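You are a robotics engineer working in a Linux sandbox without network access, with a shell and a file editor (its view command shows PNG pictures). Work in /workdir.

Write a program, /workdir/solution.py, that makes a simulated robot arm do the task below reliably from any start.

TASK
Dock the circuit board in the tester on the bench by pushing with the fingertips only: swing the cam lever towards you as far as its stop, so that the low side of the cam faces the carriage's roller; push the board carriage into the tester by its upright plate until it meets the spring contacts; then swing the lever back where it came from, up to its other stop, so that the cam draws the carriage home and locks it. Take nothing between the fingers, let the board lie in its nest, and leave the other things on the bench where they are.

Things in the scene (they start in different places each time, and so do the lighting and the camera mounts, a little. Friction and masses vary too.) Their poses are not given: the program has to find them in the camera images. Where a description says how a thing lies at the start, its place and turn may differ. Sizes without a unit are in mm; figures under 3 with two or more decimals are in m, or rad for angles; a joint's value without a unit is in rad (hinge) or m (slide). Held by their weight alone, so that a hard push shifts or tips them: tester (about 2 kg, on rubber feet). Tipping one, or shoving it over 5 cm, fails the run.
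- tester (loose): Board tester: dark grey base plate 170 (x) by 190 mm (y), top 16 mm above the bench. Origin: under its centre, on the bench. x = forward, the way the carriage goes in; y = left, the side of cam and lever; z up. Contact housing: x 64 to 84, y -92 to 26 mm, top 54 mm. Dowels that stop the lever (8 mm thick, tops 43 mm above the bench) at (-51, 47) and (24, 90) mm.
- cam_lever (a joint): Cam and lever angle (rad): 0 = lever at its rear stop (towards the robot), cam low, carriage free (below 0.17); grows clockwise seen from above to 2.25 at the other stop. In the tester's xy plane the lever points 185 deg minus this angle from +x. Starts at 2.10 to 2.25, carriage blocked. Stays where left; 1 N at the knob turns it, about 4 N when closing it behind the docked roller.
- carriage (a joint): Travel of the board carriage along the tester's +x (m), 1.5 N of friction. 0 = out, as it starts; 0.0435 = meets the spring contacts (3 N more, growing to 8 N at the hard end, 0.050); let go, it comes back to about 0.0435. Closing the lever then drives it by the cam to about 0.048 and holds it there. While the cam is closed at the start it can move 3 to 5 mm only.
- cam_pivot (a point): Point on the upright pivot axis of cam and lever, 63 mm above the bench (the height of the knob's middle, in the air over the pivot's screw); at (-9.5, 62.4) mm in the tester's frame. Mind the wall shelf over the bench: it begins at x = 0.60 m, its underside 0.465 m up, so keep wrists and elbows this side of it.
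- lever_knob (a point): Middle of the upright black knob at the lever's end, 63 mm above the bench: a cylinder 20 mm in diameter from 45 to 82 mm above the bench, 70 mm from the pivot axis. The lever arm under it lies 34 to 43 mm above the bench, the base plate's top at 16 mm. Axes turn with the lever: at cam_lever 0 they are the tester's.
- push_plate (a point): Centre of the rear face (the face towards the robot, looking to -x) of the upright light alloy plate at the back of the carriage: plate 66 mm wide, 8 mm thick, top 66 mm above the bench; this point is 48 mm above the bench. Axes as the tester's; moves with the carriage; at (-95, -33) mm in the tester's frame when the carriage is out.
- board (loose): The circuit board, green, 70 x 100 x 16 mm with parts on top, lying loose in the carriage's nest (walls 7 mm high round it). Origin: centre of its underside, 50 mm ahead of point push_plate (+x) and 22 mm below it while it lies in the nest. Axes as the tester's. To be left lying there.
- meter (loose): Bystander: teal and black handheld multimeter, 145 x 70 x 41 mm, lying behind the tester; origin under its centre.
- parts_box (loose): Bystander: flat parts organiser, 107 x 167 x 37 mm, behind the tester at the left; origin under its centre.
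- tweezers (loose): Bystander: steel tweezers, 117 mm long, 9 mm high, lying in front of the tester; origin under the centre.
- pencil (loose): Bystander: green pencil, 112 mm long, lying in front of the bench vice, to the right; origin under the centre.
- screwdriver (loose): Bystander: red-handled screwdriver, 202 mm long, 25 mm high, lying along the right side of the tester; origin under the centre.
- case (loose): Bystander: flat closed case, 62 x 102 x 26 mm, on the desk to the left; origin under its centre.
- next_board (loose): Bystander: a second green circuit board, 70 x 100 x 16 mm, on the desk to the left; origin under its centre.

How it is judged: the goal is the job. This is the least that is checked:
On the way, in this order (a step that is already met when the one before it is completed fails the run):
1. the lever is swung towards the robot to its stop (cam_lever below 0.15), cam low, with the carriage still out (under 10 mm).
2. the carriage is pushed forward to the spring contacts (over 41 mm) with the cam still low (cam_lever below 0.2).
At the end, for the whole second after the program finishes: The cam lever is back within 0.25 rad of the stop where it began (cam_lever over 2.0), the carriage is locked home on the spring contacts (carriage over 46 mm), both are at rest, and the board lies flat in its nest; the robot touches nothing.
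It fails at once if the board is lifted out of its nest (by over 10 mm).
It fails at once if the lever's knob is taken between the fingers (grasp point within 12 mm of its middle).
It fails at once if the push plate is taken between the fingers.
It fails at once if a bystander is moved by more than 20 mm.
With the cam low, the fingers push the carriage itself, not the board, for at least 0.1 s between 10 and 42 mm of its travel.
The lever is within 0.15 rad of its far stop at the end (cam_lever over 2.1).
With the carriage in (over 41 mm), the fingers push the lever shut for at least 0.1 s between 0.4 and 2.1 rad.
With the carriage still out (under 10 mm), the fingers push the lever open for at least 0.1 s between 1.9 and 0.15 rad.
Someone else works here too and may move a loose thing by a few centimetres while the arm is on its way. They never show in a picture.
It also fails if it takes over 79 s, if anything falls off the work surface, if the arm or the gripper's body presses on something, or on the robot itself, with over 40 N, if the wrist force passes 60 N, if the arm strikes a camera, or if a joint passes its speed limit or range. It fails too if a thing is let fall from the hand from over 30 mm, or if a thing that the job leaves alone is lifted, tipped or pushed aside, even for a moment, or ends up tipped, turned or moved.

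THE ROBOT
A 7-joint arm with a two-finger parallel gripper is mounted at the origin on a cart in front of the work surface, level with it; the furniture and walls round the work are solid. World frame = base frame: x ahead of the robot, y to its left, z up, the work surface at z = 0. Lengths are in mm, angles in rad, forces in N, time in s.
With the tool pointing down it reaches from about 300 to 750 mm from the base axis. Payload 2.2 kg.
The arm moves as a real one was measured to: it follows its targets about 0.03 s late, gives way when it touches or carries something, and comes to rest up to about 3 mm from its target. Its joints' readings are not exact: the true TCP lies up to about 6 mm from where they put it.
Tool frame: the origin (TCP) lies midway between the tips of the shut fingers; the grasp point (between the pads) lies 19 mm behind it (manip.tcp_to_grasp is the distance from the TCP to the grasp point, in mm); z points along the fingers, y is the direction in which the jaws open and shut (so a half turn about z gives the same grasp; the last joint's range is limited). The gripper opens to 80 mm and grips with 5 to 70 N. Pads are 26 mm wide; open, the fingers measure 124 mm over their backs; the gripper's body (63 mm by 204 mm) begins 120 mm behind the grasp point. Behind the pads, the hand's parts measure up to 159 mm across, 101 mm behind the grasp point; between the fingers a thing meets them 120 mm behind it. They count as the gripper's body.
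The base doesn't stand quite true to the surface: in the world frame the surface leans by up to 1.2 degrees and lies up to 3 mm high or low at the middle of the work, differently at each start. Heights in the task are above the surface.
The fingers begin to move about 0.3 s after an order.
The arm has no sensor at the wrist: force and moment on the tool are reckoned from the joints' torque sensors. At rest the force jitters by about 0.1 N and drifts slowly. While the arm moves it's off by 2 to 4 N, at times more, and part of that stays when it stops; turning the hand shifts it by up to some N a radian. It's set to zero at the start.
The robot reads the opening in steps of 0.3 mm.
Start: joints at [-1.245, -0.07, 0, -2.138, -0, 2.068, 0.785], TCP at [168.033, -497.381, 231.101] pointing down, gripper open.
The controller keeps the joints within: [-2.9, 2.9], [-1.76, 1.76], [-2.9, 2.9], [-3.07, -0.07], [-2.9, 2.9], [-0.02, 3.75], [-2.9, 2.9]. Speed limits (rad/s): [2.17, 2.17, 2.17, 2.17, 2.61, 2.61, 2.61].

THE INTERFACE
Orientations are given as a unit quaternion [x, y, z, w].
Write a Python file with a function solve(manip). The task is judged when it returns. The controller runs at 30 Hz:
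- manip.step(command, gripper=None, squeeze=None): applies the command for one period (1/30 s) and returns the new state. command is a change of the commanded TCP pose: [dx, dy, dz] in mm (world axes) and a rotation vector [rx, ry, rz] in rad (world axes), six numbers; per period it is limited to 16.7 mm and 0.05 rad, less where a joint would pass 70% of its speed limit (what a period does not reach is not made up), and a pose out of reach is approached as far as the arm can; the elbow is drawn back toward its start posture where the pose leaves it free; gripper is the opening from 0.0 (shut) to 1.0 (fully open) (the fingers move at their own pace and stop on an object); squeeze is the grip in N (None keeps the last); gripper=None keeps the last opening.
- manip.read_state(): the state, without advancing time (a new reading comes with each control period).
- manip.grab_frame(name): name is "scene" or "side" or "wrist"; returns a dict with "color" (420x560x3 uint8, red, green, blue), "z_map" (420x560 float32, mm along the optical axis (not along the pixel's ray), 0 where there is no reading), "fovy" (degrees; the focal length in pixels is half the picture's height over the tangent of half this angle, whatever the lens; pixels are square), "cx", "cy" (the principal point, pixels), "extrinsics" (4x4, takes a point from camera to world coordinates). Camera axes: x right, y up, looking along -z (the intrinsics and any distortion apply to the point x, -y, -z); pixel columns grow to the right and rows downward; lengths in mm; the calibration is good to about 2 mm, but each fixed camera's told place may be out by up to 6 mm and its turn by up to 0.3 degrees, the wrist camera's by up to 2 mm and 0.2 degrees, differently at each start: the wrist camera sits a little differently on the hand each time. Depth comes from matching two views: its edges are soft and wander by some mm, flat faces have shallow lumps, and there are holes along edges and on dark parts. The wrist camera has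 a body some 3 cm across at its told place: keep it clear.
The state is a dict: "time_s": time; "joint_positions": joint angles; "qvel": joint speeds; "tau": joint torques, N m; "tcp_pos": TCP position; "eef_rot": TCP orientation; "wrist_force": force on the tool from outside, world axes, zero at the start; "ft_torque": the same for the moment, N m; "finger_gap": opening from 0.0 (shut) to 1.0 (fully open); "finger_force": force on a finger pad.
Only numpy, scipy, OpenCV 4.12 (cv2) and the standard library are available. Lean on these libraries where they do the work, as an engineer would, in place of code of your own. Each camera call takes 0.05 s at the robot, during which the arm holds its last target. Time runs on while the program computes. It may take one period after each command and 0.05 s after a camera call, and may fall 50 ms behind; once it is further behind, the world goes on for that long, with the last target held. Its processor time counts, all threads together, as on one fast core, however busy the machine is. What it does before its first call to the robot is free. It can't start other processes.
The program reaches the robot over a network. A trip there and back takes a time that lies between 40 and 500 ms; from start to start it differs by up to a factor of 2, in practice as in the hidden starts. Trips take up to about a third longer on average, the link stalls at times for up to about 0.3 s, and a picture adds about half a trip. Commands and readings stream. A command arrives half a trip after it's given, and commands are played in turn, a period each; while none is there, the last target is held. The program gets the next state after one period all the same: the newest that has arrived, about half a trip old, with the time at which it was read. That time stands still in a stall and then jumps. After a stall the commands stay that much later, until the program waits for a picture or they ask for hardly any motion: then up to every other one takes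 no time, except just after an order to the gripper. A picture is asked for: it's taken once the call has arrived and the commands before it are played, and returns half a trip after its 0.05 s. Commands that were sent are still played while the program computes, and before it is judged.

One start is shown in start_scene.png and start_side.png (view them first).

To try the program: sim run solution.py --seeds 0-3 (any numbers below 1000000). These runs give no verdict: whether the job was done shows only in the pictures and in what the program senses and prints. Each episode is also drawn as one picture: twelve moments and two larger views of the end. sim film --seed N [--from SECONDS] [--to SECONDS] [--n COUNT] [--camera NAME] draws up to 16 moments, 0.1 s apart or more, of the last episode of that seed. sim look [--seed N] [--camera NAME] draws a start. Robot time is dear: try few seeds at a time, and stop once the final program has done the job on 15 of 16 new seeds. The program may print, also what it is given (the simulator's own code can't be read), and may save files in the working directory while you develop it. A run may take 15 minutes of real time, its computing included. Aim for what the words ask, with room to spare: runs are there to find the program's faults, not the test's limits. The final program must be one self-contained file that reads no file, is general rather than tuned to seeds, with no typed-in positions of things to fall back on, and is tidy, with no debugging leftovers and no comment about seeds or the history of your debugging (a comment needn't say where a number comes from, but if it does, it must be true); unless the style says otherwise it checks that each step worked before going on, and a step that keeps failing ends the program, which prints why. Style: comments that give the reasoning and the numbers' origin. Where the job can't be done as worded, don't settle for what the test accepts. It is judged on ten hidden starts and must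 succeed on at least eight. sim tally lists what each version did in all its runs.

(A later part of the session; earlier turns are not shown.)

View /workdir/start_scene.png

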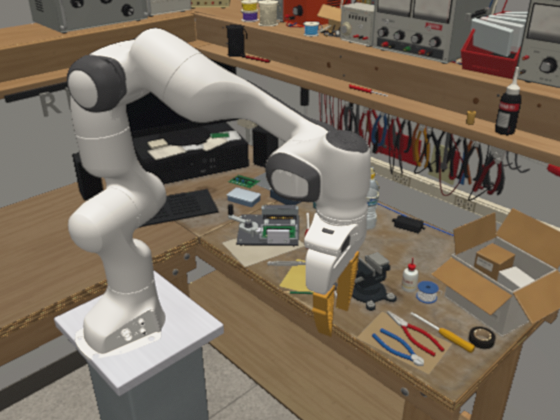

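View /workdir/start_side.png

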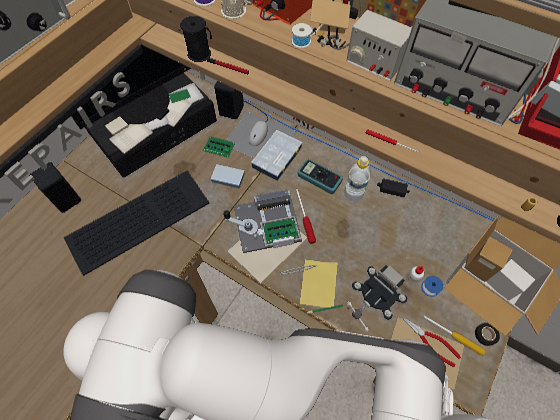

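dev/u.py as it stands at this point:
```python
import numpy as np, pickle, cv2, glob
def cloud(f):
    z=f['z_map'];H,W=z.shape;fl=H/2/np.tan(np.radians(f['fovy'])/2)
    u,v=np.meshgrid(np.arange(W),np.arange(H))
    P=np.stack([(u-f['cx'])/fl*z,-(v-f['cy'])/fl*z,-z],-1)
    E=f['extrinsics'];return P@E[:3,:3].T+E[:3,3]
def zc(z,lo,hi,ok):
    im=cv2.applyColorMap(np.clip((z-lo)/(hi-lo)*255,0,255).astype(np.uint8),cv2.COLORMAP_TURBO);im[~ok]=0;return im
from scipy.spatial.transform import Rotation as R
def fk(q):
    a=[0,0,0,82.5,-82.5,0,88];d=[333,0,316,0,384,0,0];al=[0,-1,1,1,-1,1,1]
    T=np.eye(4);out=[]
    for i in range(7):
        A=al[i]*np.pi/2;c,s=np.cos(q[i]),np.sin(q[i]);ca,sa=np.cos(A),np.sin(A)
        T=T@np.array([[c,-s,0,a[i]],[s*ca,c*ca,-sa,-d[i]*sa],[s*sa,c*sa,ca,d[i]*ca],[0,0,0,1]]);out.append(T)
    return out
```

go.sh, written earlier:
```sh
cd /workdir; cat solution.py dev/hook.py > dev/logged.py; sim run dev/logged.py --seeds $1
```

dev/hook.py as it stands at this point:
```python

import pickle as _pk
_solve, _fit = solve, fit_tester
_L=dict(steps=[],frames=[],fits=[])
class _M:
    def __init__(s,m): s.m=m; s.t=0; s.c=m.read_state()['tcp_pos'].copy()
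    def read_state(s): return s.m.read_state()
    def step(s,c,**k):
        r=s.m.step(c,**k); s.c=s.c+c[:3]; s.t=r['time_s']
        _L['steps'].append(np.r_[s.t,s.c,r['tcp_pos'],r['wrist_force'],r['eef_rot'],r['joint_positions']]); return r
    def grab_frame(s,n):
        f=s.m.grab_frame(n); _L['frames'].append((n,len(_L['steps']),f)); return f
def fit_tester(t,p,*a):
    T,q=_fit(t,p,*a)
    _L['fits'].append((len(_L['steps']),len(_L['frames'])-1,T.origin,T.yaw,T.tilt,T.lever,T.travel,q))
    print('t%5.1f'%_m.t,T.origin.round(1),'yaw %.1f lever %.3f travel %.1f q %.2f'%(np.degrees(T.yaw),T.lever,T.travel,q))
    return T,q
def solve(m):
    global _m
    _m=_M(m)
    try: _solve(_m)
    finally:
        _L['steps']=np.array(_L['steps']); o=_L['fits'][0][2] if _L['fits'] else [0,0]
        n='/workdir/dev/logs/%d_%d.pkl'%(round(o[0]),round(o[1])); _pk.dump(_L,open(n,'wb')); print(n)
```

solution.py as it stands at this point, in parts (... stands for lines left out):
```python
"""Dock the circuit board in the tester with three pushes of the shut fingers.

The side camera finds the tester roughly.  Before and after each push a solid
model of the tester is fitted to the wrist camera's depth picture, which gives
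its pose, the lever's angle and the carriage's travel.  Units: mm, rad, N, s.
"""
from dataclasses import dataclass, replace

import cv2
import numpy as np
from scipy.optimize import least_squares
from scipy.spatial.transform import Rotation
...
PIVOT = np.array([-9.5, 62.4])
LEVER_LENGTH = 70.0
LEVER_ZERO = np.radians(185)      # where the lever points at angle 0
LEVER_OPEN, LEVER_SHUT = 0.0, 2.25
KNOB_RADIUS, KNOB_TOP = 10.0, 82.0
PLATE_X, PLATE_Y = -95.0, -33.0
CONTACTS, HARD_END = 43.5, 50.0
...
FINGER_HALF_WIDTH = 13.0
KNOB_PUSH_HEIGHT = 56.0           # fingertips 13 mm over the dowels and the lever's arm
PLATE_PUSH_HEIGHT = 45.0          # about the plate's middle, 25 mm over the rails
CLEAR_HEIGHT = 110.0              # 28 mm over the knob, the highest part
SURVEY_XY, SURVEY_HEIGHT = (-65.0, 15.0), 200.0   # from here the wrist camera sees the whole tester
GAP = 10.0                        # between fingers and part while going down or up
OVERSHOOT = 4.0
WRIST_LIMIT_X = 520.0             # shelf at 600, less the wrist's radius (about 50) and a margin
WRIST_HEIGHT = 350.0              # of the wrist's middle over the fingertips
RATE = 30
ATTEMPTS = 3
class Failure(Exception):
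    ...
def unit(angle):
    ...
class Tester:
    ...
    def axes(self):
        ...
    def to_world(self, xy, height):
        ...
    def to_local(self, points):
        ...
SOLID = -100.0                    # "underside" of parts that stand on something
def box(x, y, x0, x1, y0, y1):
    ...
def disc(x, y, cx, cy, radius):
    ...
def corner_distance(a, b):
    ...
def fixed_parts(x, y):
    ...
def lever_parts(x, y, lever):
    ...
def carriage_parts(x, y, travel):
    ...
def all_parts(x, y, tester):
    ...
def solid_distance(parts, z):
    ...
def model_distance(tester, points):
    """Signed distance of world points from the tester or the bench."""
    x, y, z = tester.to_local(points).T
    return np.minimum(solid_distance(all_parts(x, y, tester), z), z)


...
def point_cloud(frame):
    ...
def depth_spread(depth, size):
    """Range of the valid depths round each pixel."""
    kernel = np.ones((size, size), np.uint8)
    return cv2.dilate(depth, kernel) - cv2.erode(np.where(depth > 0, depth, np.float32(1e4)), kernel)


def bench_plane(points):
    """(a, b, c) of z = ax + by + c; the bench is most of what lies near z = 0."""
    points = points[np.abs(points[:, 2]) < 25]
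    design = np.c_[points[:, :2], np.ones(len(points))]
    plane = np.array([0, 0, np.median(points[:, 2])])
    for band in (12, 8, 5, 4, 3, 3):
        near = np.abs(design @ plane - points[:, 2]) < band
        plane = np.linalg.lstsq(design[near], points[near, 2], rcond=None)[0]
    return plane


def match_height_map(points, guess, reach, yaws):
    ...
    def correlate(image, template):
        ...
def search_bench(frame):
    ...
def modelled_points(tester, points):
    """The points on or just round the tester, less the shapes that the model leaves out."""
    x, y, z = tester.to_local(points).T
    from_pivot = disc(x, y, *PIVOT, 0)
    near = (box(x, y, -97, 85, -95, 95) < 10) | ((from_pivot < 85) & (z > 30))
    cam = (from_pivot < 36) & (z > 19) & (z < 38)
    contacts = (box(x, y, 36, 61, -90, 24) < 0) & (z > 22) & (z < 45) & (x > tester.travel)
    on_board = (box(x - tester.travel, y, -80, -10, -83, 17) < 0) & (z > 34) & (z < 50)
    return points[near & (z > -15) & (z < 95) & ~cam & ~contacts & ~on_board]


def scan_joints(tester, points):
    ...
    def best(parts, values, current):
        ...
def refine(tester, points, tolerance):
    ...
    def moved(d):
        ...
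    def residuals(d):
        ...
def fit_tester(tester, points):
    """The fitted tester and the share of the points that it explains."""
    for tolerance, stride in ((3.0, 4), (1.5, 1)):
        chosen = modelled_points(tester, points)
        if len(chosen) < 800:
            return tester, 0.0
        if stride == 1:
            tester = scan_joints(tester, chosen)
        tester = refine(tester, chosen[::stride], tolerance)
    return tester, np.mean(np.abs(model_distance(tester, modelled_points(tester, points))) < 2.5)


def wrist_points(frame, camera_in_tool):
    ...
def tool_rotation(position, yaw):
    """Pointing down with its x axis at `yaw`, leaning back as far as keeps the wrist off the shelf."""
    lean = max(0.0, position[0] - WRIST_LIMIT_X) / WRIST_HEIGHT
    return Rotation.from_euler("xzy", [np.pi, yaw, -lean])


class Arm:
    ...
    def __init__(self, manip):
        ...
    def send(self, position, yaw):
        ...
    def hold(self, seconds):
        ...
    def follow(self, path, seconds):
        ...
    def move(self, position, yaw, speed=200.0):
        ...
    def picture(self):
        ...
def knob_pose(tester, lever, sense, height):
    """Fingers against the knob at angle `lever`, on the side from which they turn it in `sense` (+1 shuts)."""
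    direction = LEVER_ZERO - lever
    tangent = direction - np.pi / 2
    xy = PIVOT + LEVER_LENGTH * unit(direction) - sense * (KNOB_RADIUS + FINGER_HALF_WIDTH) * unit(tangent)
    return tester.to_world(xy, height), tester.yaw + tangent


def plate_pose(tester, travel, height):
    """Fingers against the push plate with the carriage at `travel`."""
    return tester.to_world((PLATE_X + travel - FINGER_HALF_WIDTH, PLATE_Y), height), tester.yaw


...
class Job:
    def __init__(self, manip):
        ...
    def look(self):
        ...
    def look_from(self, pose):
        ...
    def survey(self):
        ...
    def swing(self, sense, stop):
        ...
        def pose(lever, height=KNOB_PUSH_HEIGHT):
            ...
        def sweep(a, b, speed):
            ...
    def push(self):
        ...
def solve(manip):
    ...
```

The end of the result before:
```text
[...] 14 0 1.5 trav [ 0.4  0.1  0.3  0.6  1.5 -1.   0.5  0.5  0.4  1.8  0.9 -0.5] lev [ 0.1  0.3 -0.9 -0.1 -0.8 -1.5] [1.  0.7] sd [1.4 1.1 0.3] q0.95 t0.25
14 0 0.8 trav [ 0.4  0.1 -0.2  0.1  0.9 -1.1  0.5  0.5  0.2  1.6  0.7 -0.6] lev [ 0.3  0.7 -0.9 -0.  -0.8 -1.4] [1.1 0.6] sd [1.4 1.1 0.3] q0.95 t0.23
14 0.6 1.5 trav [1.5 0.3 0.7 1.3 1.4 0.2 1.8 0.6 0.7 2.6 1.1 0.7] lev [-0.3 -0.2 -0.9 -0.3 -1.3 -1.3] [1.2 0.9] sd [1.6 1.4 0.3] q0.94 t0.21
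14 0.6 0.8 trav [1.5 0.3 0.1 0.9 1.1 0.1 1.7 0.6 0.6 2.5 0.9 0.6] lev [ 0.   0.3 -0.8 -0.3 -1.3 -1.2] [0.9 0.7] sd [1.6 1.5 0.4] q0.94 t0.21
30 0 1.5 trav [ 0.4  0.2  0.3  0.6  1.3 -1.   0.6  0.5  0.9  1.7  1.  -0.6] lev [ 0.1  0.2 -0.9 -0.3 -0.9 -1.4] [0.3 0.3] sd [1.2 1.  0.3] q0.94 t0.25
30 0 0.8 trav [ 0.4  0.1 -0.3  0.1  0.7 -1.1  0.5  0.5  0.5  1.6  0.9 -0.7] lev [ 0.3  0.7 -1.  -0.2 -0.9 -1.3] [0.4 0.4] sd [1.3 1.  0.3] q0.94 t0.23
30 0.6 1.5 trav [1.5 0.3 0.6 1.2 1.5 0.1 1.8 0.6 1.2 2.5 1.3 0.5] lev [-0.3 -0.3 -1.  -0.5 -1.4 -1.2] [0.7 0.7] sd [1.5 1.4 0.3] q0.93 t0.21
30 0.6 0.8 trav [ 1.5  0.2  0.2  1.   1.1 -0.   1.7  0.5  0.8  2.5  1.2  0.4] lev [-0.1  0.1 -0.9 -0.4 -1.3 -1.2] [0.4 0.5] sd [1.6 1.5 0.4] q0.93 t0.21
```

```bash
cd /workdir; cat > solution.py <<'E'
"""Dock the circuit board in the tester with three pushes of the shut fingers.

The side camera finds the tester roughly.  Before and after each push a solid
model of the tester is fitted to the wrist camera's depth picture, which gives
its pose, the lever's angle and the carriage's travel.  Units: mm, rad, N, s.
"""
from dataclasses import dataclass, replace

import cv2
import numpy as np
from scipy.optimize import least_squares
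from scipy.spatial.transform import Rotation

# The tester in its own frame, from the task's description.
PIVOT = np.array([-9.5, 62.4])
LEVER_LENGTH = 70.0
LEVER_ZERO = np.radians(185)      # where the lever points at angle 0
LEVER_OPEN, LEVER_SHUT = 0.0, 2.25
KNOB_RADIUS, KNOB_TOP = 10.0, 82.0
PLATE_X, PLATE_Y = -95.0, -33.0
CONTACTS, LOCKED, HARD_END = 43.5, 48.0, 50.0

# The shut fingers push with their flat side (along the tool's x): nothing can
# get between them, and the grasp point stays 23 mm from the knob's axis.
FINGER_HALF_WIDTH = 13.0
KNOB_PUSH_HEIGHT = 56.0           # fingertips 13 mm over the dowels and the lever's arm
PLATE_PUSH_HEIGHT = 45.0          # about the plate's middle, 25 mm over the rails
CLEAR_HEIGHT = 110.0              # 28 mm over the knob, the highest part
SURVEY_XY, SURVEY_HEIGHT = (-65.0, 15.0), 200.0   # from here the wrist camera sees all parts
GAP = 10.0                        # between fingers and part while going down or up

# The force reading wanders by 10 N as the hand turns, too much to feel a stop.
# But the arm gives way by about 1 mm for 2 N, so aiming a few mm past a stop seats
# the part with well under the tester's 20 N of weight.  More where the part resists more.
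PRESS_OPEN, PRESS_CARRIAGE, PRESS_SHUT = 4.0, 5.5, 5.5
PRESS_RETRY = 1.5                 # added for each push that fell short
BUMP_FORCE = 12.0                 # a sudden change this large is no part of the job (8 N at most)

# The fit is good to about 1.5 mm, which is 0.02 rad of the lever.
LEVER_TOLERANCE, TRAVEL_TOLERANCE = 0.05, 2.2
GOOD_FIT = 0.85                   # share of points explained; a right fit gives over 0.9

WRIST_LIMIT_X = 520.0             # shelf at 600, less the wrist's radius (about 50) and a margin
WRIST_HEIGHT = 350.0              # of the wrist's middle over the fingertips
RATE = 30
ATTEMPTS = 3
LAST_START = 62.0                 # a push and its check take up to 16 s of the 79 allowed


class Failure(Exception):
    """The job cannot go on; the message says why."""


class Interrupted(Exception):
    """A push was given up, and may be tried again after a new survey."""


def unit(angle):
    return np.array([np.cos(angle), np.sin(angle)])


@dataclass(frozen=True)
class Tester:
    origin: np.ndarray
    yaw: float
    tilt: np.ndarray              # the bench's lean, about world x and y
    lever: float = LEVER_SHUT
    travel: float = 0.0

    @property
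    def axes(self):
        return (Rotation.from_rotvec([*self.tilt, 0]) * Rotation.from_rotvec([0, 0, self.yaw])).as_matrix()

    def to_world(self, xy, height):
        return self.origin + self.axes @ [*xy, height]

    def to_local(self, points):
        return (points - self.origin) @ self.axes

    def offset_from(self, other):
        """Roughly the most that a point of the tester, 100 mm from its centre, has moved."""
        return np.linalg.norm(self.origin - other.origin) + 100 * abs(self.yaw - other.yaw)


# ---------------------------------------------------------------- solid model
# A part is an upright prism: (signed distance to its outline, underside, top).
# Sizes that the task does not give were read from wrist camera pictures.

SOLID = -100.0                    # "underside" of the parts that reach down to the bench
BOARD_TOP = 31.5


def corner_distance(a, b):
    return np.where((a > 0) & (b > 0), np.sqrt(a * a + b * b), np.maximum(a, b))


def box(x, y, x0, x1, y0, y1):
    return corner_distance(np.maximum(x0 - x, x - x1), np.maximum(y0 - y, y - y1))


def disc(x, y, cx, cy, radius):
    return np.sqrt((x - cx) ** 2 + (y - cy) ** 2) - radius


def fixed_parts(x, y):
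    return [(box(x, y, -85, 85, -95, 95), SOLID, 16),         # base plate
            (box(x, y, 64, 84, -92, 26), SOLID, 54),          # contact housing
            (box(x, y, -85, 64, 2, 14), SOLID, 20),           # rails
            (box(x, y, -85, 64, -80, -68), SOLID, 20),
            (disc(x, y, -51, 47, 4), SOLID, 43),              # dowels
            (disc(x, y, 24, 90, 4), SOLID, 43),
            (disc(x, y, *PIVOT, 12), SOLID, 44),              # hub and its screw
            (disc(x, y, *PIVOT, 8), SOLID, 49)]


def lever_parts(x, y, lever):
    c, s = unit(LEVER_ZERO - lever)
    x, y = x - PIVOT[0], y - PIVOT[1]
    along, across = c * x + s * y, c * y - s * x
    return [(box(along, across, 0, LEVER_LENGTH, -6, 6), 34, 43),
            (disc(along, across, LEVER_LENGTH, 0, KNOB_RADIUS), 43, KNOB_TOP)]


def carriage_parts(x, y, travel):
    x, y = x - travel - PLATE_X, y - PLATE_Y
    return [(box(x, y, 0, 8, -33, 33), 20, 66),               # push plate
            (box(x, y, 8, 92, -56, 56), 20, BOARD_TOP),       # nest with the board
            (box(x, y, 49, 69, 50, 68), 20, 33)]              # roller's bracket


def board_outline(x, y, travel):
    return box(x - travel - PLATE_X, y - PLATE_Y, 15, 85, -50, 50)


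def all_parts(x, y, tester):
    return fixed_parts(x, y) + lever_parts(x, y, tester.lever) + carriage_parts(x, y, tester.travel)


def solid_distance(parts, z):
    return np.min([corner_distance(side, np.maximum(z - top, under - z)) for side, under, top in parts], axis=0)


def model_distance(tester, points):
    """Signed distance of world points from the tester or the bench."""
    x, y, z = tester.to_local(points).T
    return np.minimum(solid_distance(all_parts(x, y, tester), z), z)


# ----------------------------------------------------------------- perception

def transform(matrix, points):
    return points @ matrix[:3, :3].T + matrix[:3, 3]


def camera_points(frame):
    depth = frame["z_map"]
    rows, cols = np.indices(depth.shape)
    focal = depth.shape[0] / 2 / np.tan(np.radians(frame["fovy"]) / 2)
    return np.dstack([(cols - frame["cx"]) / focal * depth, (frame["cy"] - rows) / focal * depth, -depth])


def depth_spread(depth, size):
    """Range of the valid depths round each pixel."""
    kernel = np.ones((size, size), np.uint8)
    return cv2.dilate(depth, kernel) - cv2.erode(np.where(depth > 0, depth, np.float32(1e4)), kernel)


def wrist_points(frame, camera_in_tool):
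    """Points of the scene in the tool's frame: (evenly spread, mostly beside edges, which fix the pose)."""
    depth = frame["z_map"]
    points = transform(camera_in_tool, camera_points(frame))
    fingers = (depth > 0) & (points[..., 2] < 5) & (np.abs(points[..., 0]) < 20)
    # The camera's place on the hand is 2 mm uncertain; the fingers' side, which it sees, corrects that.
    side = points[fingers & (np.abs(points[..., 1]) < 3) & (np.abs(points[..., 2] + 35) < 20), 0]
    if len(side) > 100:
        points[..., 0] += np.clip(FINGER_HALF_WIDTH - np.median(side), -3, 3)
    # Soft edges hang as curtains between near and far things; the steepest are left out.
    good = (depth > 0) & (depth_spread(depth, 3) < 30)
    good &= cv2.dilate(fingers.astype(np.uint8), np.ones((13, 13), np.uint8)) == 0
    rows, cols = np.indices(depth.shape)
    even = good & (rows % 3 == 0) & (cols % 3 == 0)
    telling = even & ((depth_spread(depth, 13) > 9) | ((rows % 9 == 0) & (cols % 9 == 0)))
    return points[even], points[telling]


def bench_plane(points):
    """(a, b, c) of z = ax + by + c; the bench is most of what lies near z = 0."""
    points = points[np.abs(points[:, 2]) < 25]
    design = np.c_[points[:, :2], np.ones(len(points))]
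    plane = np.array([0, 0, np.median(points[:, 2])])
    for band in (12, 8, 5, 4, 3, 3):
        near = np.abs(design @ plane - points[:, 2]) < band
        plane = np.linalg.lstsq(design[near], points[near, 2], rcond=None)[0]
    return plane


def match_height_map(points, guess, reach, yaws):
    """Best place for the tester within `reach` of `guess`, by its heights seen from above, and the misfit."""
    cell, half = 5.0, 27          # the template spans the tester at any yaw
    size = 2 * (int(reach / cell) + half) + 1
    index = np.rint((points[:, :2] - guess.origin[:2]) / cell).astype(int) + size // 2
    height = guess.to_local(points)[:, 2]
    keep = ((index >= 0) & (index < size)).all(axis=1) & (height > -30) & (height < 120)
    flat = index[keep] @ [size, 1]
    count = np.bincount(flat, minlength=size * size).reshape(size, size)
    total = np.bincount(flat, np.clip(height[keep], 0, 70), size * size).reshape(size, size)
    seen, heights = count > 0, total / np.maximum(count, 1)

    def correlate(image, template):
        return cv2.matchTemplate(image.astype(np.float32), template.astype(np.float32), cv2.TM_CCORR)

    u, v = (np.indices((2 * half + 1,) * 2) - half) * cell
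    found = []
    for yaw in yaws:
        c, s = unit(yaw)
        x, y = c * u + s * v, c * v - s * u
        model = np.max([(side < 0) * top for side, _, top in all_parts(x, y, guess)], axis=0)
        model = cv2.GaussianBlur(np.minimum(model, 70).astype(np.float32), (0, 0), 0.7)
        mask = (np.abs(x) < 105) & (np.abs(y) < 107)
        squares = (correlate(heights ** 2, mask) - 2 * correlate(heights, mask * model)
                   + correlate(seen, mask * model ** 2))
        # Unseen cells cost as much as a 14 mm misfit, so hiding the model earns nothing.
        cost = (squares + 14 ** 2 * (mask.sum() - correlate(seen, mask))) / mask.sum()
        best = np.unravel_index(cost.argmin(), cost.shape)
        found.append((cost[best], yaw, best))
    cost, yaw, best = min(found)
    shift = (np.array(best) + half - size // 2) * cell
    normal = guess.axes[:, 2]
    origin = guess.origin + [*shift, -shift @ normal[:2] / normal[2]]
    return replace(guess, origin=origin, yaw=yaw), np.sqrt(cost)


def search_bench(frame):
    """Rough pose from a fixed camera; the search covers the arm's reach (300 to 750 mm ahead)."""
    points = transform(frame["extrinsics"], camera_points(frame))[frame["z_map"] > 0]
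    middle, reach = np.array([525.0, 0.0]), 300.0
    plane = bench_plane(points[(np.abs(points[:, :2] - middle) < reach).all(axis=1)][::4])
    guess = Tester(np.r_[middle, plane @ [*middle, 1]], 0.0, np.array([plane[1], -plane[0]]))
    # The push plate faces the robot, so the yaw is within a quarter turn of 0.
    return match_height_map(points, guess, reach, np.radians(np.arange(-90, 91, 4)))


def modelled_points(tester, points):
    """The points on or just round the tester, less the shapes that the model leaves out."""
    x, y, z = tester.to_local(points).T
    from_pivot = disc(x, y, *PIVOT, 0)
    near = (box(x, y, -97, 85, -95, 95) < 10) | ((from_pivot < 85) & (z > 30))
    cam = (from_pivot < 36) & (z > 19) & (z < 38)
    contacts = (box(x, y, 36, 61, -90, 24) < 0) & (z > 22) & (z < 45) & (x > tester.travel)
    components = (board_outline(x, y, tester.travel) < 0) & (z > 34) & (z < 50)
    return points[near & (z > -15) & (z < 95) & ~cam & ~contacts & ~components]


def scan_joints(tester, points):
    """Try lever and carriage over their whole ranges; None if either is not to be seen."""
    x, y, z = tester.to_local(points).T
    moving = (z > 25) & (solid_distance(fixed_parts(x, y), z) > 3)
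    x, y, z = x[moving], y[moving], z[moving]
    found = {}
    for name, parts, values in (("lever", lever_parts, np.linspace(LEVER_OPEN, LEVER_SHUT, 46)),
                                ("travel", carriage_parts, np.linspace(0, HARD_END, 26))):
        support = [np.sum(np.abs(solid_distance(parts(x, y, value), z)) < 2) for value in values]
        if max(support) < 60:
            return None
        found[name] = values[np.argmax(support)]
    return replace(tester, **found)


def refine(tester, points, scale, joints):
    """Robust least squares over the pose, and the joints if asked; variables are in mm at the tester's rim."""
    def moved(d):
        lever, travel = d[6:] if joints else (0.0, 0.0)
        return Tester(tester.origin + d[:3], tester.yaw + d[3] / 100, tester.tilt + d[4:6] / 100,
                      tester.lever + lever / LEVER_LENGTH, tester.travel + travel)

    def residuals(d):             # the weak pull to zero holds whatever the view does not show
        return np.r_[model_distance(moved(d), points), 0.3 * d]

    return moved(least_squares(residuals, np.zeros(8 if joints else 6), loss="cauchy", f_scale=scale,
                               ftol=1e-4, max_nfev=20).x)


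def fit_tester(tester, points, joints):
    """The fitted tester and the share of the points that it explains."""
    for scale, stride in ((4.0, 4), (1.0, 1)):
        chosen = modelled_points(tester, points)
        if len(chosen) < 800:
            return tester, 0.0
        fit_joints = joints and stride == 1       # once the pose is about right
        start = scan_joints(tester, chosen) if fit_joints else tester
        if start is None:
            return tester, 0.0
        tester = refine(start, chosen[::stride], scale, fit_joints)
    return tester, np.mean(np.abs(model_distance(tester, modelled_points(tester, points))) < 2.5)


def board_is_flat(tester, points):
    """Most of the board is bare, so most of it must show at the height of its top."""
    x, y, z = tester.to_local(points).T
    heights = z[board_outline(x, y, tester.travel) < -3]
    return len(heights) > 100 and np.mean(np.abs(heights - BOARD_TOP) < 2.5) > 0.6


# --------------------------------------------------------------------- motion

def tool_rotation(position, yaw):
    """Pointing down with its x axis at `yaw`, leaning back as far as keeps the wrist off the shelf."""
    lean = max(0.0, position[0] - WRIST_LIMIT_X) / WRIST_HEIGHT
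    return Rotation.from_euler("xzy", [np.pi, yaw, -lean])


class Arm:
    """Streams smooth paths of (position, yaw), fingers shut, and keeps track of the commanded pose."""

    def __init__(self, manip):
        self.manip = manip
        self.state = manip.read_state()
        self.position = self.state["tcp_pos"].copy()
        self.rotation = Rotation.from_quat(self.state["eef_rot"])
        x_axis = self.rotation.apply([1, 0, 0])
        self.yaw = np.arctan2(x_axis[1], x_axis[0])
        tool = np.eye(4)
        tool[:3, :3], tool[:3, 3] = self.rotation.as_matrix(), self.position
        self.camera_in_tool = np.linalg.inv(tool) @ manip.grab_frame("wrist")["extrinsics"]

    def send(self, position, yaw):
        rotation = tool_rotation(position, yaw)
        change = np.r_[position - self.position, (rotation * self.rotation.inv()).as_rotvec()]
        self.state = self.manip.step(change, gripper=0.0, squeeze=30)
        self.position, self.rotation, self.yaw = position, rotation, yaw

    def hold(self, seconds):
        for _ in range(round(seconds * RATE)):
            self.send(self.position, self.yaw)

    def follow(self, path, seconds, guarded):
        """Run through path(0..1) from rest to rest; if guarded, give way to a bump."""
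        steps = int(max(seconds, 0.3) * RATE)
        usual = self.state["wrist_force"]
        for k in range(1, steps + 1):
            self.send(*path((1 - np.cos(np.pi * k / steps)) / 2))
            surprise = self.state["wrist_force"] - usual
            usual = usual + surprise / (0.7 * RATE)           # follows the reading's drift, 0.7 s behind
            if guarded and np.linalg.norm(surprise) > BUMP_FORCE:
                self.move(self.state["tcp_pos"], self.yaw)
                raise Interrupted("the fingers ran into something")

    def move(self, position, yaw, speed=150.0, guarded=False):
        """In a straight line; `speed` and 0.7 rad/s are means, the peaks are 1.57 times as much."""
        start, start_yaw = self.position, self.yaw
        seconds = max(np.linalg.norm(position - start) / speed, abs(yaw - start_yaw) / 0.7)
        self.follow(lambda u: (start + u * (position - start), start_yaw + u * (yaw - start_yaw)), seconds, guarded)

    def look(self):
        """World points from the wrist camera, as in wrist_points."""
        self.hold(0.25)
        frame = self.manip.grab_frame("wrist")
        tool = frame["extrinsics"] @ np.linalg.inv(self.camera_in_tool)
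        # Going on from where the arm really came to rest takes out its error in following.
        self.position, self.rotation = tool[:3, 3], Rotation.from_matrix(tool[:3, :3])
        return [transform(tool, points) for points in wrist_points(frame, self.camera_in_tool)]


def knob_pose(tester, lever, sense, height):
    """Fingers against the knob at angle `lever`, on the side from which they turn it in `sense` (+1 shuts)."""
    direction = LEVER_ZERO - lever
    tangent = direction - np.pi / 2
    xy = PIVOT + LEVER_LENGTH * unit(direction) - sense * (KNOB_RADIUS + FINGER_HALF_WIDTH) * unit(tangent)
    return tester.to_world(xy, height), tester.yaw + tangent


def plate_pose(tester, travel, height):
    """Fingers against the push plate with the carriage at `travel`."""
    return tester.to_world((PLATE_X + travel - FINGER_HALF_WIDTH, PLATE_Y), height), tester.yaw


# -------------------------------------------------------------------- the job

class Job:
    def __init__(self, manip):
        self.arm = Arm(manip)
        self.board_flat = False
        for _ in range(ATTEMPTS):
            self.tester, misfit = search_bench(manip.grab_frame("side"))
            if misfit < 12:       # the tester itself matches to about 8 mm
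                return
        raise Failure("the side camera shows nothing like the tester")

    def survey(self, speed=150.0):
        """Measure everything afresh from above, allowing for a tester that someone has moved."""
        for _ in range(ATTEMPTS + 1):
            expected = self.tester
            self.arm.move(expected.to_world(SURVEY_XY, SURVEY_HEIGHT), expected.yaw, speed)
            even, telling = self.arm.look()
            rough, _ = match_height_map(even, expected, 90, expected.yaw + np.radians(np.arange(-32, 33, 4)))
            fitted, share = fit_tester(rough, telling, joints=True)
            self.tester = fitted if share > GOOD_FIT else rough
            if share > GOOD_FIT and fitted.offset_from(expected) < 25:    # else the view was too far off centre
                self.board_flat = board_is_flat(fitted, even)
                return
        raise Failure("the wrist camera cannot make out the tester")

    def hover(self, pose):
        """Last look from just above where a push begins; returns the tester as seen from there."""
        self.arm.move(*pose)
        fitted, share = fit_tester(self.tester, self.arm.look()[1], joints=False)
        if share < GOOD_FIT or fitted.offset_from(self.tester) > 8:
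            raise Interrupted("the tester is not where it was")
        self.tester = fitted
        return fitted

    def stroke(self, pose, start, stop, press, height):
        """Push a part from `start` to `stop`; pose(tester, place, height) is its track, with places in mm."""
        arm, sense = self.arm, np.sign(stop - start)
        first, last = start - sense * GAP, stop - sense * GAP
        tester = self.hover(pose(self.tester, first, CLEAR_HEIGHT))

        def sweep(a, b, speed):
            arm.follow(lambda u: pose(tester, a + u * (b - a), height), abs(b - a) / speed, guarded=True)

        arm.move(*pose(tester, first, CLEAR_HEIGHT))
        try:
            arm.move(*pose(tester, first, height), speed=45, guarded=True)
            sweep(first, stop - sense * 4, 35)
            sweep(stop - sense * 4, stop + sense * press, 7)
            arm.hold(0.3)
            arm.move(*pose(tester, last, height), speed=30)
        finally:
            arm.move(np.r_[arm.position[:2], tester.origin[2] + CLEAR_HEIGHT], arm.yaw, speed=90)

    def swing_lever(self, stop, press):
        sense = 1 if stop == LEVER_SHUT else -1
        start = np.clip(self.tester.lever, LEVER_OPEN + 0.01, LEVER_SHUT - 0.01)
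        self.stroke(lambda tester, arc, height: knob_pose(tester, arc / LEVER_LENGTH, sense, height),
                    start * LEVER_LENGTH, stop * LEVER_LENGTH, press, KNOB_PUSH_HEIGHT)

    def push_carriage(self, press):
        if not self.lever_at(LEVER_OPEN):
            raise Failure("the lever has left its rear stop, so the cam may block the carriage")
        self.stroke(plate_pose, self.tester.travel, CONTACTS, press, PLATE_PUSH_HEIGHT)

    def lever_at(self, stop):
        return abs(self.tester.lever - stop) < LEVER_TOLERANCE

    def carriage_at(self, travel):
        return self.tester.travel > travel - TRAVEL_TOLERANCE

    def achieve(self, name, push, press, done):
        """Push, look, and push again until a survey shows that the step is done."""
        why = "it fell short"
        for _ in range(ATTEMPTS):
            if self.arm.state["time_s"] > LAST_START:
                raise Failure(f"no time left for {name}")
            try:
                push(press)
                press, why = press + PRESS_RETRY, "it fell short"
            except Interrupted as reason:
                why = str(reason)
            self.survey()
            if done():
                return
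            print(f"{name}: {why} ({self.status()})")
        raise Failure(f"{name} failed {ATTEMPTS} times, the last because {why}")

    def status(self):
        return f"lever {self.tester.lever:.2f} rad, carriage {self.tester.travel:.1f} mm"

    def run(self):
        self.survey(speed=220)
        self.achieve("opening the lever", lambda press: self.swing_lever(LEVER_OPEN, press), PRESS_OPEN,
                     lambda: self.lever_at(LEVER_OPEN))
        self.achieve("pushing the carriage", self.push_carriage, PRESS_CARRIAGE,
                     lambda: self.carriage_at(CONTACTS))
        self.achieve("shutting the lever", lambda press: self.swing_lever(LEVER_SHUT, press), PRESS_SHUT,
                     lambda: self.lever_at(LEVER_SHUT) and self.carriage_at(LOCKED))
        if not self.board_flat:
            raise Failure("the board does not lie flat in its nest")


def solve(manip):
    try:
        job = Job(manip)
        job.run()
        print(f"Docked: {job.status()}, board flat in its nest.")
    except Failure as reason:
        print(f"Stopped: {reason}.")
E
cd dev; python3 - <<'E'
s=open('hook.py').read()
s=s.replace("def fit_tester(t,p,*a):\n    T,q=_fit(t,p,*a)","def fit_tester(t,p,**a):\n    T,q=_fit(t,p,**a)").replace("print('t%5.1f'%_m.t,","print('t%5.1f'%_m.t,'S' if a['joints'] else 'h',")
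s=s.replace("def solve(m):","_sb=search_bench\ndef search_bench(f):\n    T,e=_sb(f);print('side',T.origin.round(),round(np.degrees(T.yaw)),round(e,1));return T,e\ndef solve(m):")
open('hook.py','w').write(s)
E
sh go.sh 2-5
```

```text
seed 2: ran (40.26 s, 1.05 s of it while the program computed)
  peaks (forces smoothed over 0.04 s; joint_speed as a share of its limit): {'wrist_N': 6.57, 'joint_speed': 0.55}
  printed:
    side [540. -15.  -5.] 34 8.2
    t  3.4 S [531.1 -23.1   0.8] yaw 33.4 lever 2.135 travel -0.1 q 0.95
    t  5.0 h [531.  -23.2   1.1] yaw 33.3 lever 2.135 travel -0.1 q 0.96
    t 15.9 S [531.5 -23.1   1. ] yaw 33.5 lever 0.012 travel -0.0 q 0.95
    t 17.4 h [532.5 -22.9   1.3] yaw 33.4 lever 0.012 travel -0.0 q 0.92
    t 24.6 S [531.2 -22.5   1.1] yaw 33.7 lever -0.003 travel 44.3 q 0.93
    t 27.8 h [ 5.308e+02 -2.170e+01  5.000e-01] yaw 33.2 lever -0.003 travel 44.3 q 0.96
    t 38.3 S [531.5 -22.8   1. ] yaw 33.3 lever 2.246 travel 46.7 q 0.96
    Docked: lever 2.25 rad, carriage 46.7 mm, board flat in its nest.
    /workdir/dev/logs/531_-23.pkl
seed 3: ran (40.38 s, 1.15 s of it while the program computed)
  peaks (forces smoothed over 0.04 s; joint_speed as a share of its limit): {'wrist_N': 6.54, 'joint_speed': 0.56}
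  printed:
    side [505.  45.  -4.] 42 8.5
    t  3.5 S [ 4.993e+02  4.900e+01 -4.000e-01] yaw 43.2 lever 2.209 travel -0.3 q 0.95
    t  5.3 h [ 5.00e+02  4.84e+01 -4.00e-01] yaw 43.3 lever 2.209 travel -0.3 q 0.95
    t 16.4 S [ 4.995e+02  4.880e+01 -3.000e-01] yaw 43.3 lever 0.008 travel -0.2 q 0.94
    t 18.1 h [5.01e+02 4.91e+01 4.00e-01] yaw 43.1 lever 0.008 travel -0.2 q 0.93
    t 25.2 S [ 5.00e+02  4.92e+01 -3.00e-01] yaw 43.3 lever 0.013 travel 44.1 q 0.93
    t 28.3 h [499.5  48.9  -0.9] yaw 43.3 lever 0.013 travel 44.1 q 0.96
    t 38.7 S [ 4.996e+02  4.880e+01 -2.000e-01] yaw 43.2 lever 2.242 travel 46.8 q 0.94
    Docked: lever 2.24 rad, carriage 46.8 mm, board flat in its nest.
    /workdir/dev/logs/499_49.pkl
seed 4: ran (40.4 s, 1.03 s of it while the program computed)
  peaks (forces smoothed over 0.04 s; joint_speed as a share of its limit): {'wrist_N': 5.2, 'joint_speed': 0.64}
  printed:
    side [550. -40.   3.] 34 8.1
    t  3.2 S [547.5 -40.2   6.8] yaw 33.1 lever 2.223 travel 0.6 q 0.94
    t  4.9 h [548.5 -40.7   6.8] yaw 33.1 lever 2.223 travel 0.6 q 0.95
    t 16.2 S [547.7 -40.5   7. ] yaw 33.5 lever 0.010 travel 0.2 q 0.92
    t 17.8 h [548.7 -40.3   7.1] yaw 33.4 lever 0.010 travel 0.2 q 0.91
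    t 24.9 S [547.9 -40.    7.1] yaw 33.3 lever 0.006 travel 43.2 q 0.93
    t 28.1 h [547.7 -40.    6.1] yaw 33.3 lever 0.006 travel 43.2 q 0.96
    t 38.5 S [547.4 -40.1   7. ] yaw 33.4 lever 2.252 travel 46.8 q 0.94
    Docked: lever 2.25 rad, carriage 46.8 mm, board flat in its nest.
    /workdir/dev/logs/547_-40.pkl
seed 5: ran (40.83 s, 1.12 s of it while the program computed)
  peaks (forces smoothed over 0.04 s; joint_speed as a share of its limit): {'wrist_N': 6.97, 'joint_speed': 0.56}
  printed:
    side [505. -35.  -3.] 46 8.0
    t  3.8 S [ 5.054e+02 -3.710e+01 -5.000e-01] yaw 44.4 lever 2.216 travel -0.4 q 0.94
    t  5.6 h [ 5.052e+02 -3.760e+01 -5.000e-01] yaw 44.3 lever 2.216 travel -0.4 q 0.96
    t 16.7 S [ 5.05e+02 -3.68e+01 -3.00e-01] yaw 44.5 lever 0.007 travel -0.2 q 0.94
    t 18.1 h [506.5 -37.3   0. ] yaw 44.0 lever 0.007 travel -0.2 q 0.92
    t 25.1 S [ 5.049e+02 -3.730e+01 -2.000e-01] yaw 44.6 lever 0.007 travel 50.9 q 0.88
    t 28.4 h [505.  -36.2  -1. ] yaw 44.3 lever 0.007 travel 50.9 q 0.94
    t 38.8 S [ 5.051e+02 -3.680e+01 -2.000e-01] yaw 44.1 lever 2.250 travel 47.6 q 0.93
    Docked: lever 2.25 rad, carriage 47.6 mm, board flat in its nest.
    /workdir/dev/logs/505_-37.pkl
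seed 2 drawn, picture: /workdir/pics/film_11_2.png
seed 3 drawn, picture: /workdir/pics/film_11_3.png
seed 4 drawn, picture: /workdir/pics/film_11_4.png
seed 5 drawn, picture: /workdir/pics/film_11_5.png
4 run
```

```bash
cd /workdir/dev; cat > v8.py <<'E'
import sys,time;sys.path.insert(0,'..')
from u import *
import solution as S
from dataclasses import replace
np.set_printoptions(precision=1,suppress=True,linewidth=200)
d=pickle.load(open(sorted(glob.glob('f0_*'))[0],'rb'));s=d['s'];T=np.eye(4);T[:3,:3]=R.from_quat(s['eef_rot']).as_matrix();T[:3,3]=s['tcp_pos'];CT=np.linalg.inv(T)@d['wrist']['extrinsics']
def pts(f):
    tool=f['extrinsics']@np.linalg.inv(CT);return [S.transform(tool,p) for p in S.wrist_points(f,CT)]
def get(L,i):
    _,fi,o,yaw,tilt,lev,tr,q=L['fits'][i];return S.Tester(o,yaw,tilt,lev,tr),L['frames'][fi][2]
def ortho(T,f,x0,x1,y0,y1,z):
    X,Y=np.meshgrid(np.arange(x0,x1,.1),np.arange(y0,y1,.25),indexing='ij');P=T.origin+np.dstack([X,Y,X*0+z])@T.axes.T
    C=S.transform(np.linalg.inv(f['extrinsics']),P);fl=210/np.tan(np.radians(f['fovy'])/2)
    return cv2.remap(f['color'],(f['cx']+fl*C[...,0]/-C[...,2]).astype('f4'),(f['cy']-fl*C[...,1]/-C[...,2]).astype('f4'),cv2.INTER_CUBIC)
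def shift(A,B,x0,x1,y0,y1,z,lo,hi):
    r=cv2.matchTemplate(ortho(*B,x0+lo,x1+hi,y0-2,y1+2,z),ortho(*A,x0,x1,y0,y1,z),cv2.TM_CCOEFF_NORMED);return lo+.1*np.unravel_index(r.argmax(),r.shape)[0]
def travel(L,i):
    A,B=get(L,0),get(L,i);ref=shift(A,B,-20,1,52,73,49,-4,4)
    return round(shift(A,B,-48,-24,18,36,33.5,38,54)-ref,1),round(shift(A,B,-75,-15,-75,10,32,38,54)-ref,1)
if __name__=='__main__':
  for p in ['531_-23','499_49','547_-40','505_-37']:
    L=pickle.load(open('logs/%s.pkl'%p,'rb'));print(p,travel(L,4),travel(L,6))
    f=get(L,0)[1];P=S.transform(CT,S.camera_points(f));k=(f['z_map']>0)&(abs(P[...,0])<20)&(abs(P[...,1])<3)&(abs(P[...,2]+35)<20);print(' face',np.median(P[k][:,0]))
  T,f=get(L,4);P=S.modelled_points(replace(T,travel=0),pts(f)[1]);x,y,z=T.to_local(P).T
  m=(z>25)&(S.solid_distance(S.fixed_parts(x,y),z)>3);x,y,z=x[m],y[m],z[m]
  print([(v,int(np.sum(abs(S.solid_distance(S.carriage_parts(x,y,v),z))<2))) for v in range(30,51,2)])
  cv2.imwrite('a.png',np.hstack([f['color'][...,::-1],zc(T.to_local(cloud(f))[...,2],0,85,f['z_map']>0)]))
E
python3 v8.py
```

View /workdir/dev/a.png

```text
531_-23 (np.float64(43.0), np.float64(42.7)) (np.float64(46.6), np.float64(46.7))
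 face 11.65205509193921
499_49 (np.float64(43.2), np.float64(43.0)) (np.float64(46.7), np.float64(46.5))
 face 13.113125243988655
547_-40 (np.float64(42.8), np.float64(42.7)) (np.float64(46.3), np.float64(46.1))
 face 13.656107774013591
505_-37 (np.float64(42.9), np.float64(42.5)) (np.float64(46.7), np.float64(47.0))
 face 14.457477563665037
[(30, 536), (32, 535), (34, 546), (36, 608), (38, 669), (40, 667), (42, 721), (44, 740), (46, 685), (48, 625), (50, 596)]
```

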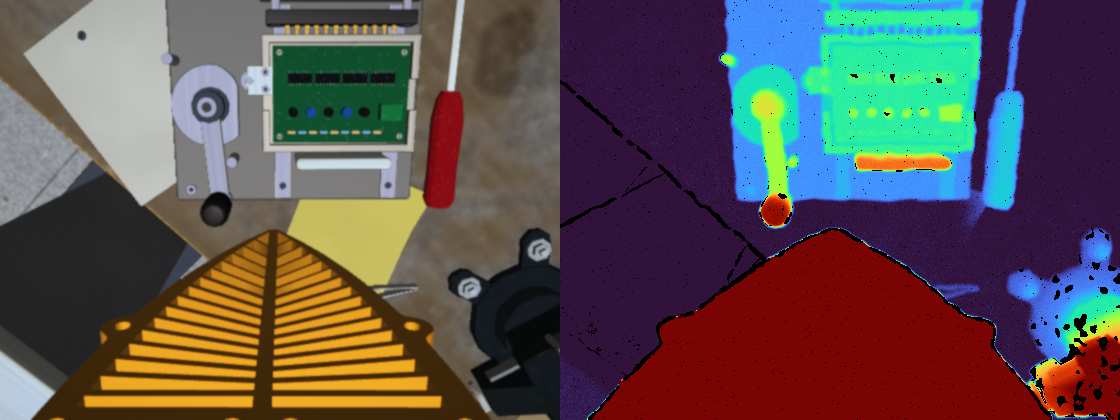

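```bash
cd /workdir; python3 - <<'E'
s=open('solution.py').read()
a=s.index('def fit_tester');b=s.index('def board_is_flat')
s=s[:a]+'''def fit_tester(tester, points, joints):
    """The fitted tester, from coarse to fine, and the share of the points that it explains."""
    for scale, stride in ((4.0, 4), (2.0, 4), (1.0, 1)):
        chosen = modelled_points(tester, points)
        start = scan_joints(tester, chosen) if joints else tester
        if start is None or len(chosen) < 800:
            return tester, 0.0
        tester = refine(start, chosen[::stride], scale, joints)
    return tester, np.mean(np.abs(model_distance(tester, modelled_points(tester, points))) < 2.5)


'''+s[b:]
s=s.replace('''                    start * LEVER_LENGTH, stop * LEVER_LENGTH, press, KNOB_PUSH_HEIGHT)
''','''                    start * LEVER_LENGTH, stop * LEVER_LENGTH, press, KNOB_PUSH_HEIGHT)
        self.tester = replace(self.tester, lever=stop)        # only the next survey's first guess
''').replace('''CONTACTS, press, PLATE_PUSH_HEIGHT)
''','''CONTACTS, press, PLATE_PUSH_HEIGHT)
        self.tester = replace(self.tester, travel=CONTACTS)   # only the next survey's first guess
''')
open('solution.py','w').write(s)
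E
cd dev; cat > v9.py <<'E'
from v8 import *
rng=np.random.default_rng(0)
for p in ['531_-23','499_49','547_-40','505_-37']:
    L=pickle.load(open('logs/%s.pkl'%p,'rb'))
    T,f=get(L,0);im=ortho(T,f,-90,0,-95,30,30.5).astype(float);g=im[...,1]-(im[...,0]+im[...,2])/2
    a=np.median(g[:,80:420],1);b=np.median(g[150:750],0);print(p,'board',np.ptp(np.where(a>np.percentile(a,70)/2))*.1,np.ptp(np.where(b>np.percentile(b,70)/2))*.25)
    for i in(0,2,4,6):
        T,f=get(L,i);ev,te=pts(f);o=[]
        for k in range(5):
            g=replace(T,origin=T.origin+[*rng.uniform(-45,45,2),rng.uniform(-8,8)],yaw=T.yaw+rng.uniform(-.3,.3),lever=rng.choice([0,2.25]),travel=rng.choice([0,43.5]))
            r,_=S.match_height_map(ev,g,90,g.yaw+np.radians(np.arange(-32,33,4)));F,q=S.fit_tester(r,te,True)
            o.append([r.offset_from(T),F.offset_from(T),F.lever*70,F.travel,q*100])
        o=np.array(o);print('  S',i,o.min(0),o.max(0))
    for i in(1,3,5):
        T,f=get(L,i);ev,te=pts(f);o=[]
        for k in range(8):
            g=replace(T,origin=T.origin+[*20*S.unit(k*np.pi/4),0]);F,q=S.fit_tester(g,te,False);o.append(bool(q<.85 or F.offset_from(g)>8))
        print('  h',i,'detects 20mm move',sum(o),'/8')
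E
OMP_NUM_THREADS=1 python3 v9.py
```

```text
531_-23 board 69.5 99.5
  S 0 [ 7.5  0.   0.  -0.1  0. ] [ 15.8  15.8 149.4  43.5  94.8]
  S 2 [ 8.3  0.   0.  -0.   0. ] [127.7 127.7 157.5  43.5  94.6]
  S 4 [37.4  0.2 -0.   0.   0. ] [ 73.5  73.5 157.5  43.7  93.4]
  S 6 [ 8.8  0.1  0.  43.5  0. ] [ 52.3  10.2 157.1  46.8  95.8]
  h 1 detects 20mm move 8 /8
  h 3 detects 20mm move 8 /8
  h 5 detects 20mm move 8 /8
499_49 board 69.60000000000001 99.5
  S 0 [  8.8   0.  154.5  -0.3   0. ] [119.9 119.9 157.5  43.5  95. ]
  S 2 [ 4.1  0.1  0.  -0.2  0. ] [145.2 145.2 157.5  43.5  94.1]
  S 4 [2.2 0.1 0.  0.  0. ] [ 81.5  81.5 157.5  44.   92.7]
  S 6 [  5.7   0.1 156.8  43.5   0. ] [ 11.4  11.4 157.5  47.1  94.4]
  h 1 detects 20mm move 8 /8
  h 3 detects 20mm move 8 /8
  h 5 detects 20mm move 8 /8
547_-40 board 69.4 99.0
  S 0 [9.4 0.1 0.  0.  0. ] [ 16.3   9.4 155.5   0.6  93.6]
  S 2 [5.2 0.  0.  0.  0. ] [116.3 116.3 157.5  43.5  92.5]
  S 4 [ 8.4  0.   0.  -0.4  0. ] [44.2 39.3  5.2 43.5 92.5]
  S 6 [  2.9   0.2 157.4  47.1  93.8] [ 10.4   0.2 157.5  47.1  93.9]
  h 1 detects 20mm move 8 /8
  h 3 detects 20mm move 8 /8
  h 5 detects 20mm move 8 /8
505_-37 board 69.60000000000001 99.5
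  S 0 [10.4  0.   0.  -0.4  0. ] [162.6 162.6 157.5  43.5  94.1]
  S 2 [ 2.8  0.  -8.7 -0.2  0. ] [ 23.1  23.1 157.5  43.5  93.6]
  S 4 [ 5.1  0.6  0.6 35.6 50.9] [60.2 24.3  8.1 43.5 91.5]
  S 6 [  2.7   0.  157.3  47.4  92.7] [ 14.3   0.1 157.5  47.5  92.9]
  h 1 detects 20mm move 8 /8
  h 3 detects 20mm move 8 /8
  h 5 detects 20mm move 8 /8
```

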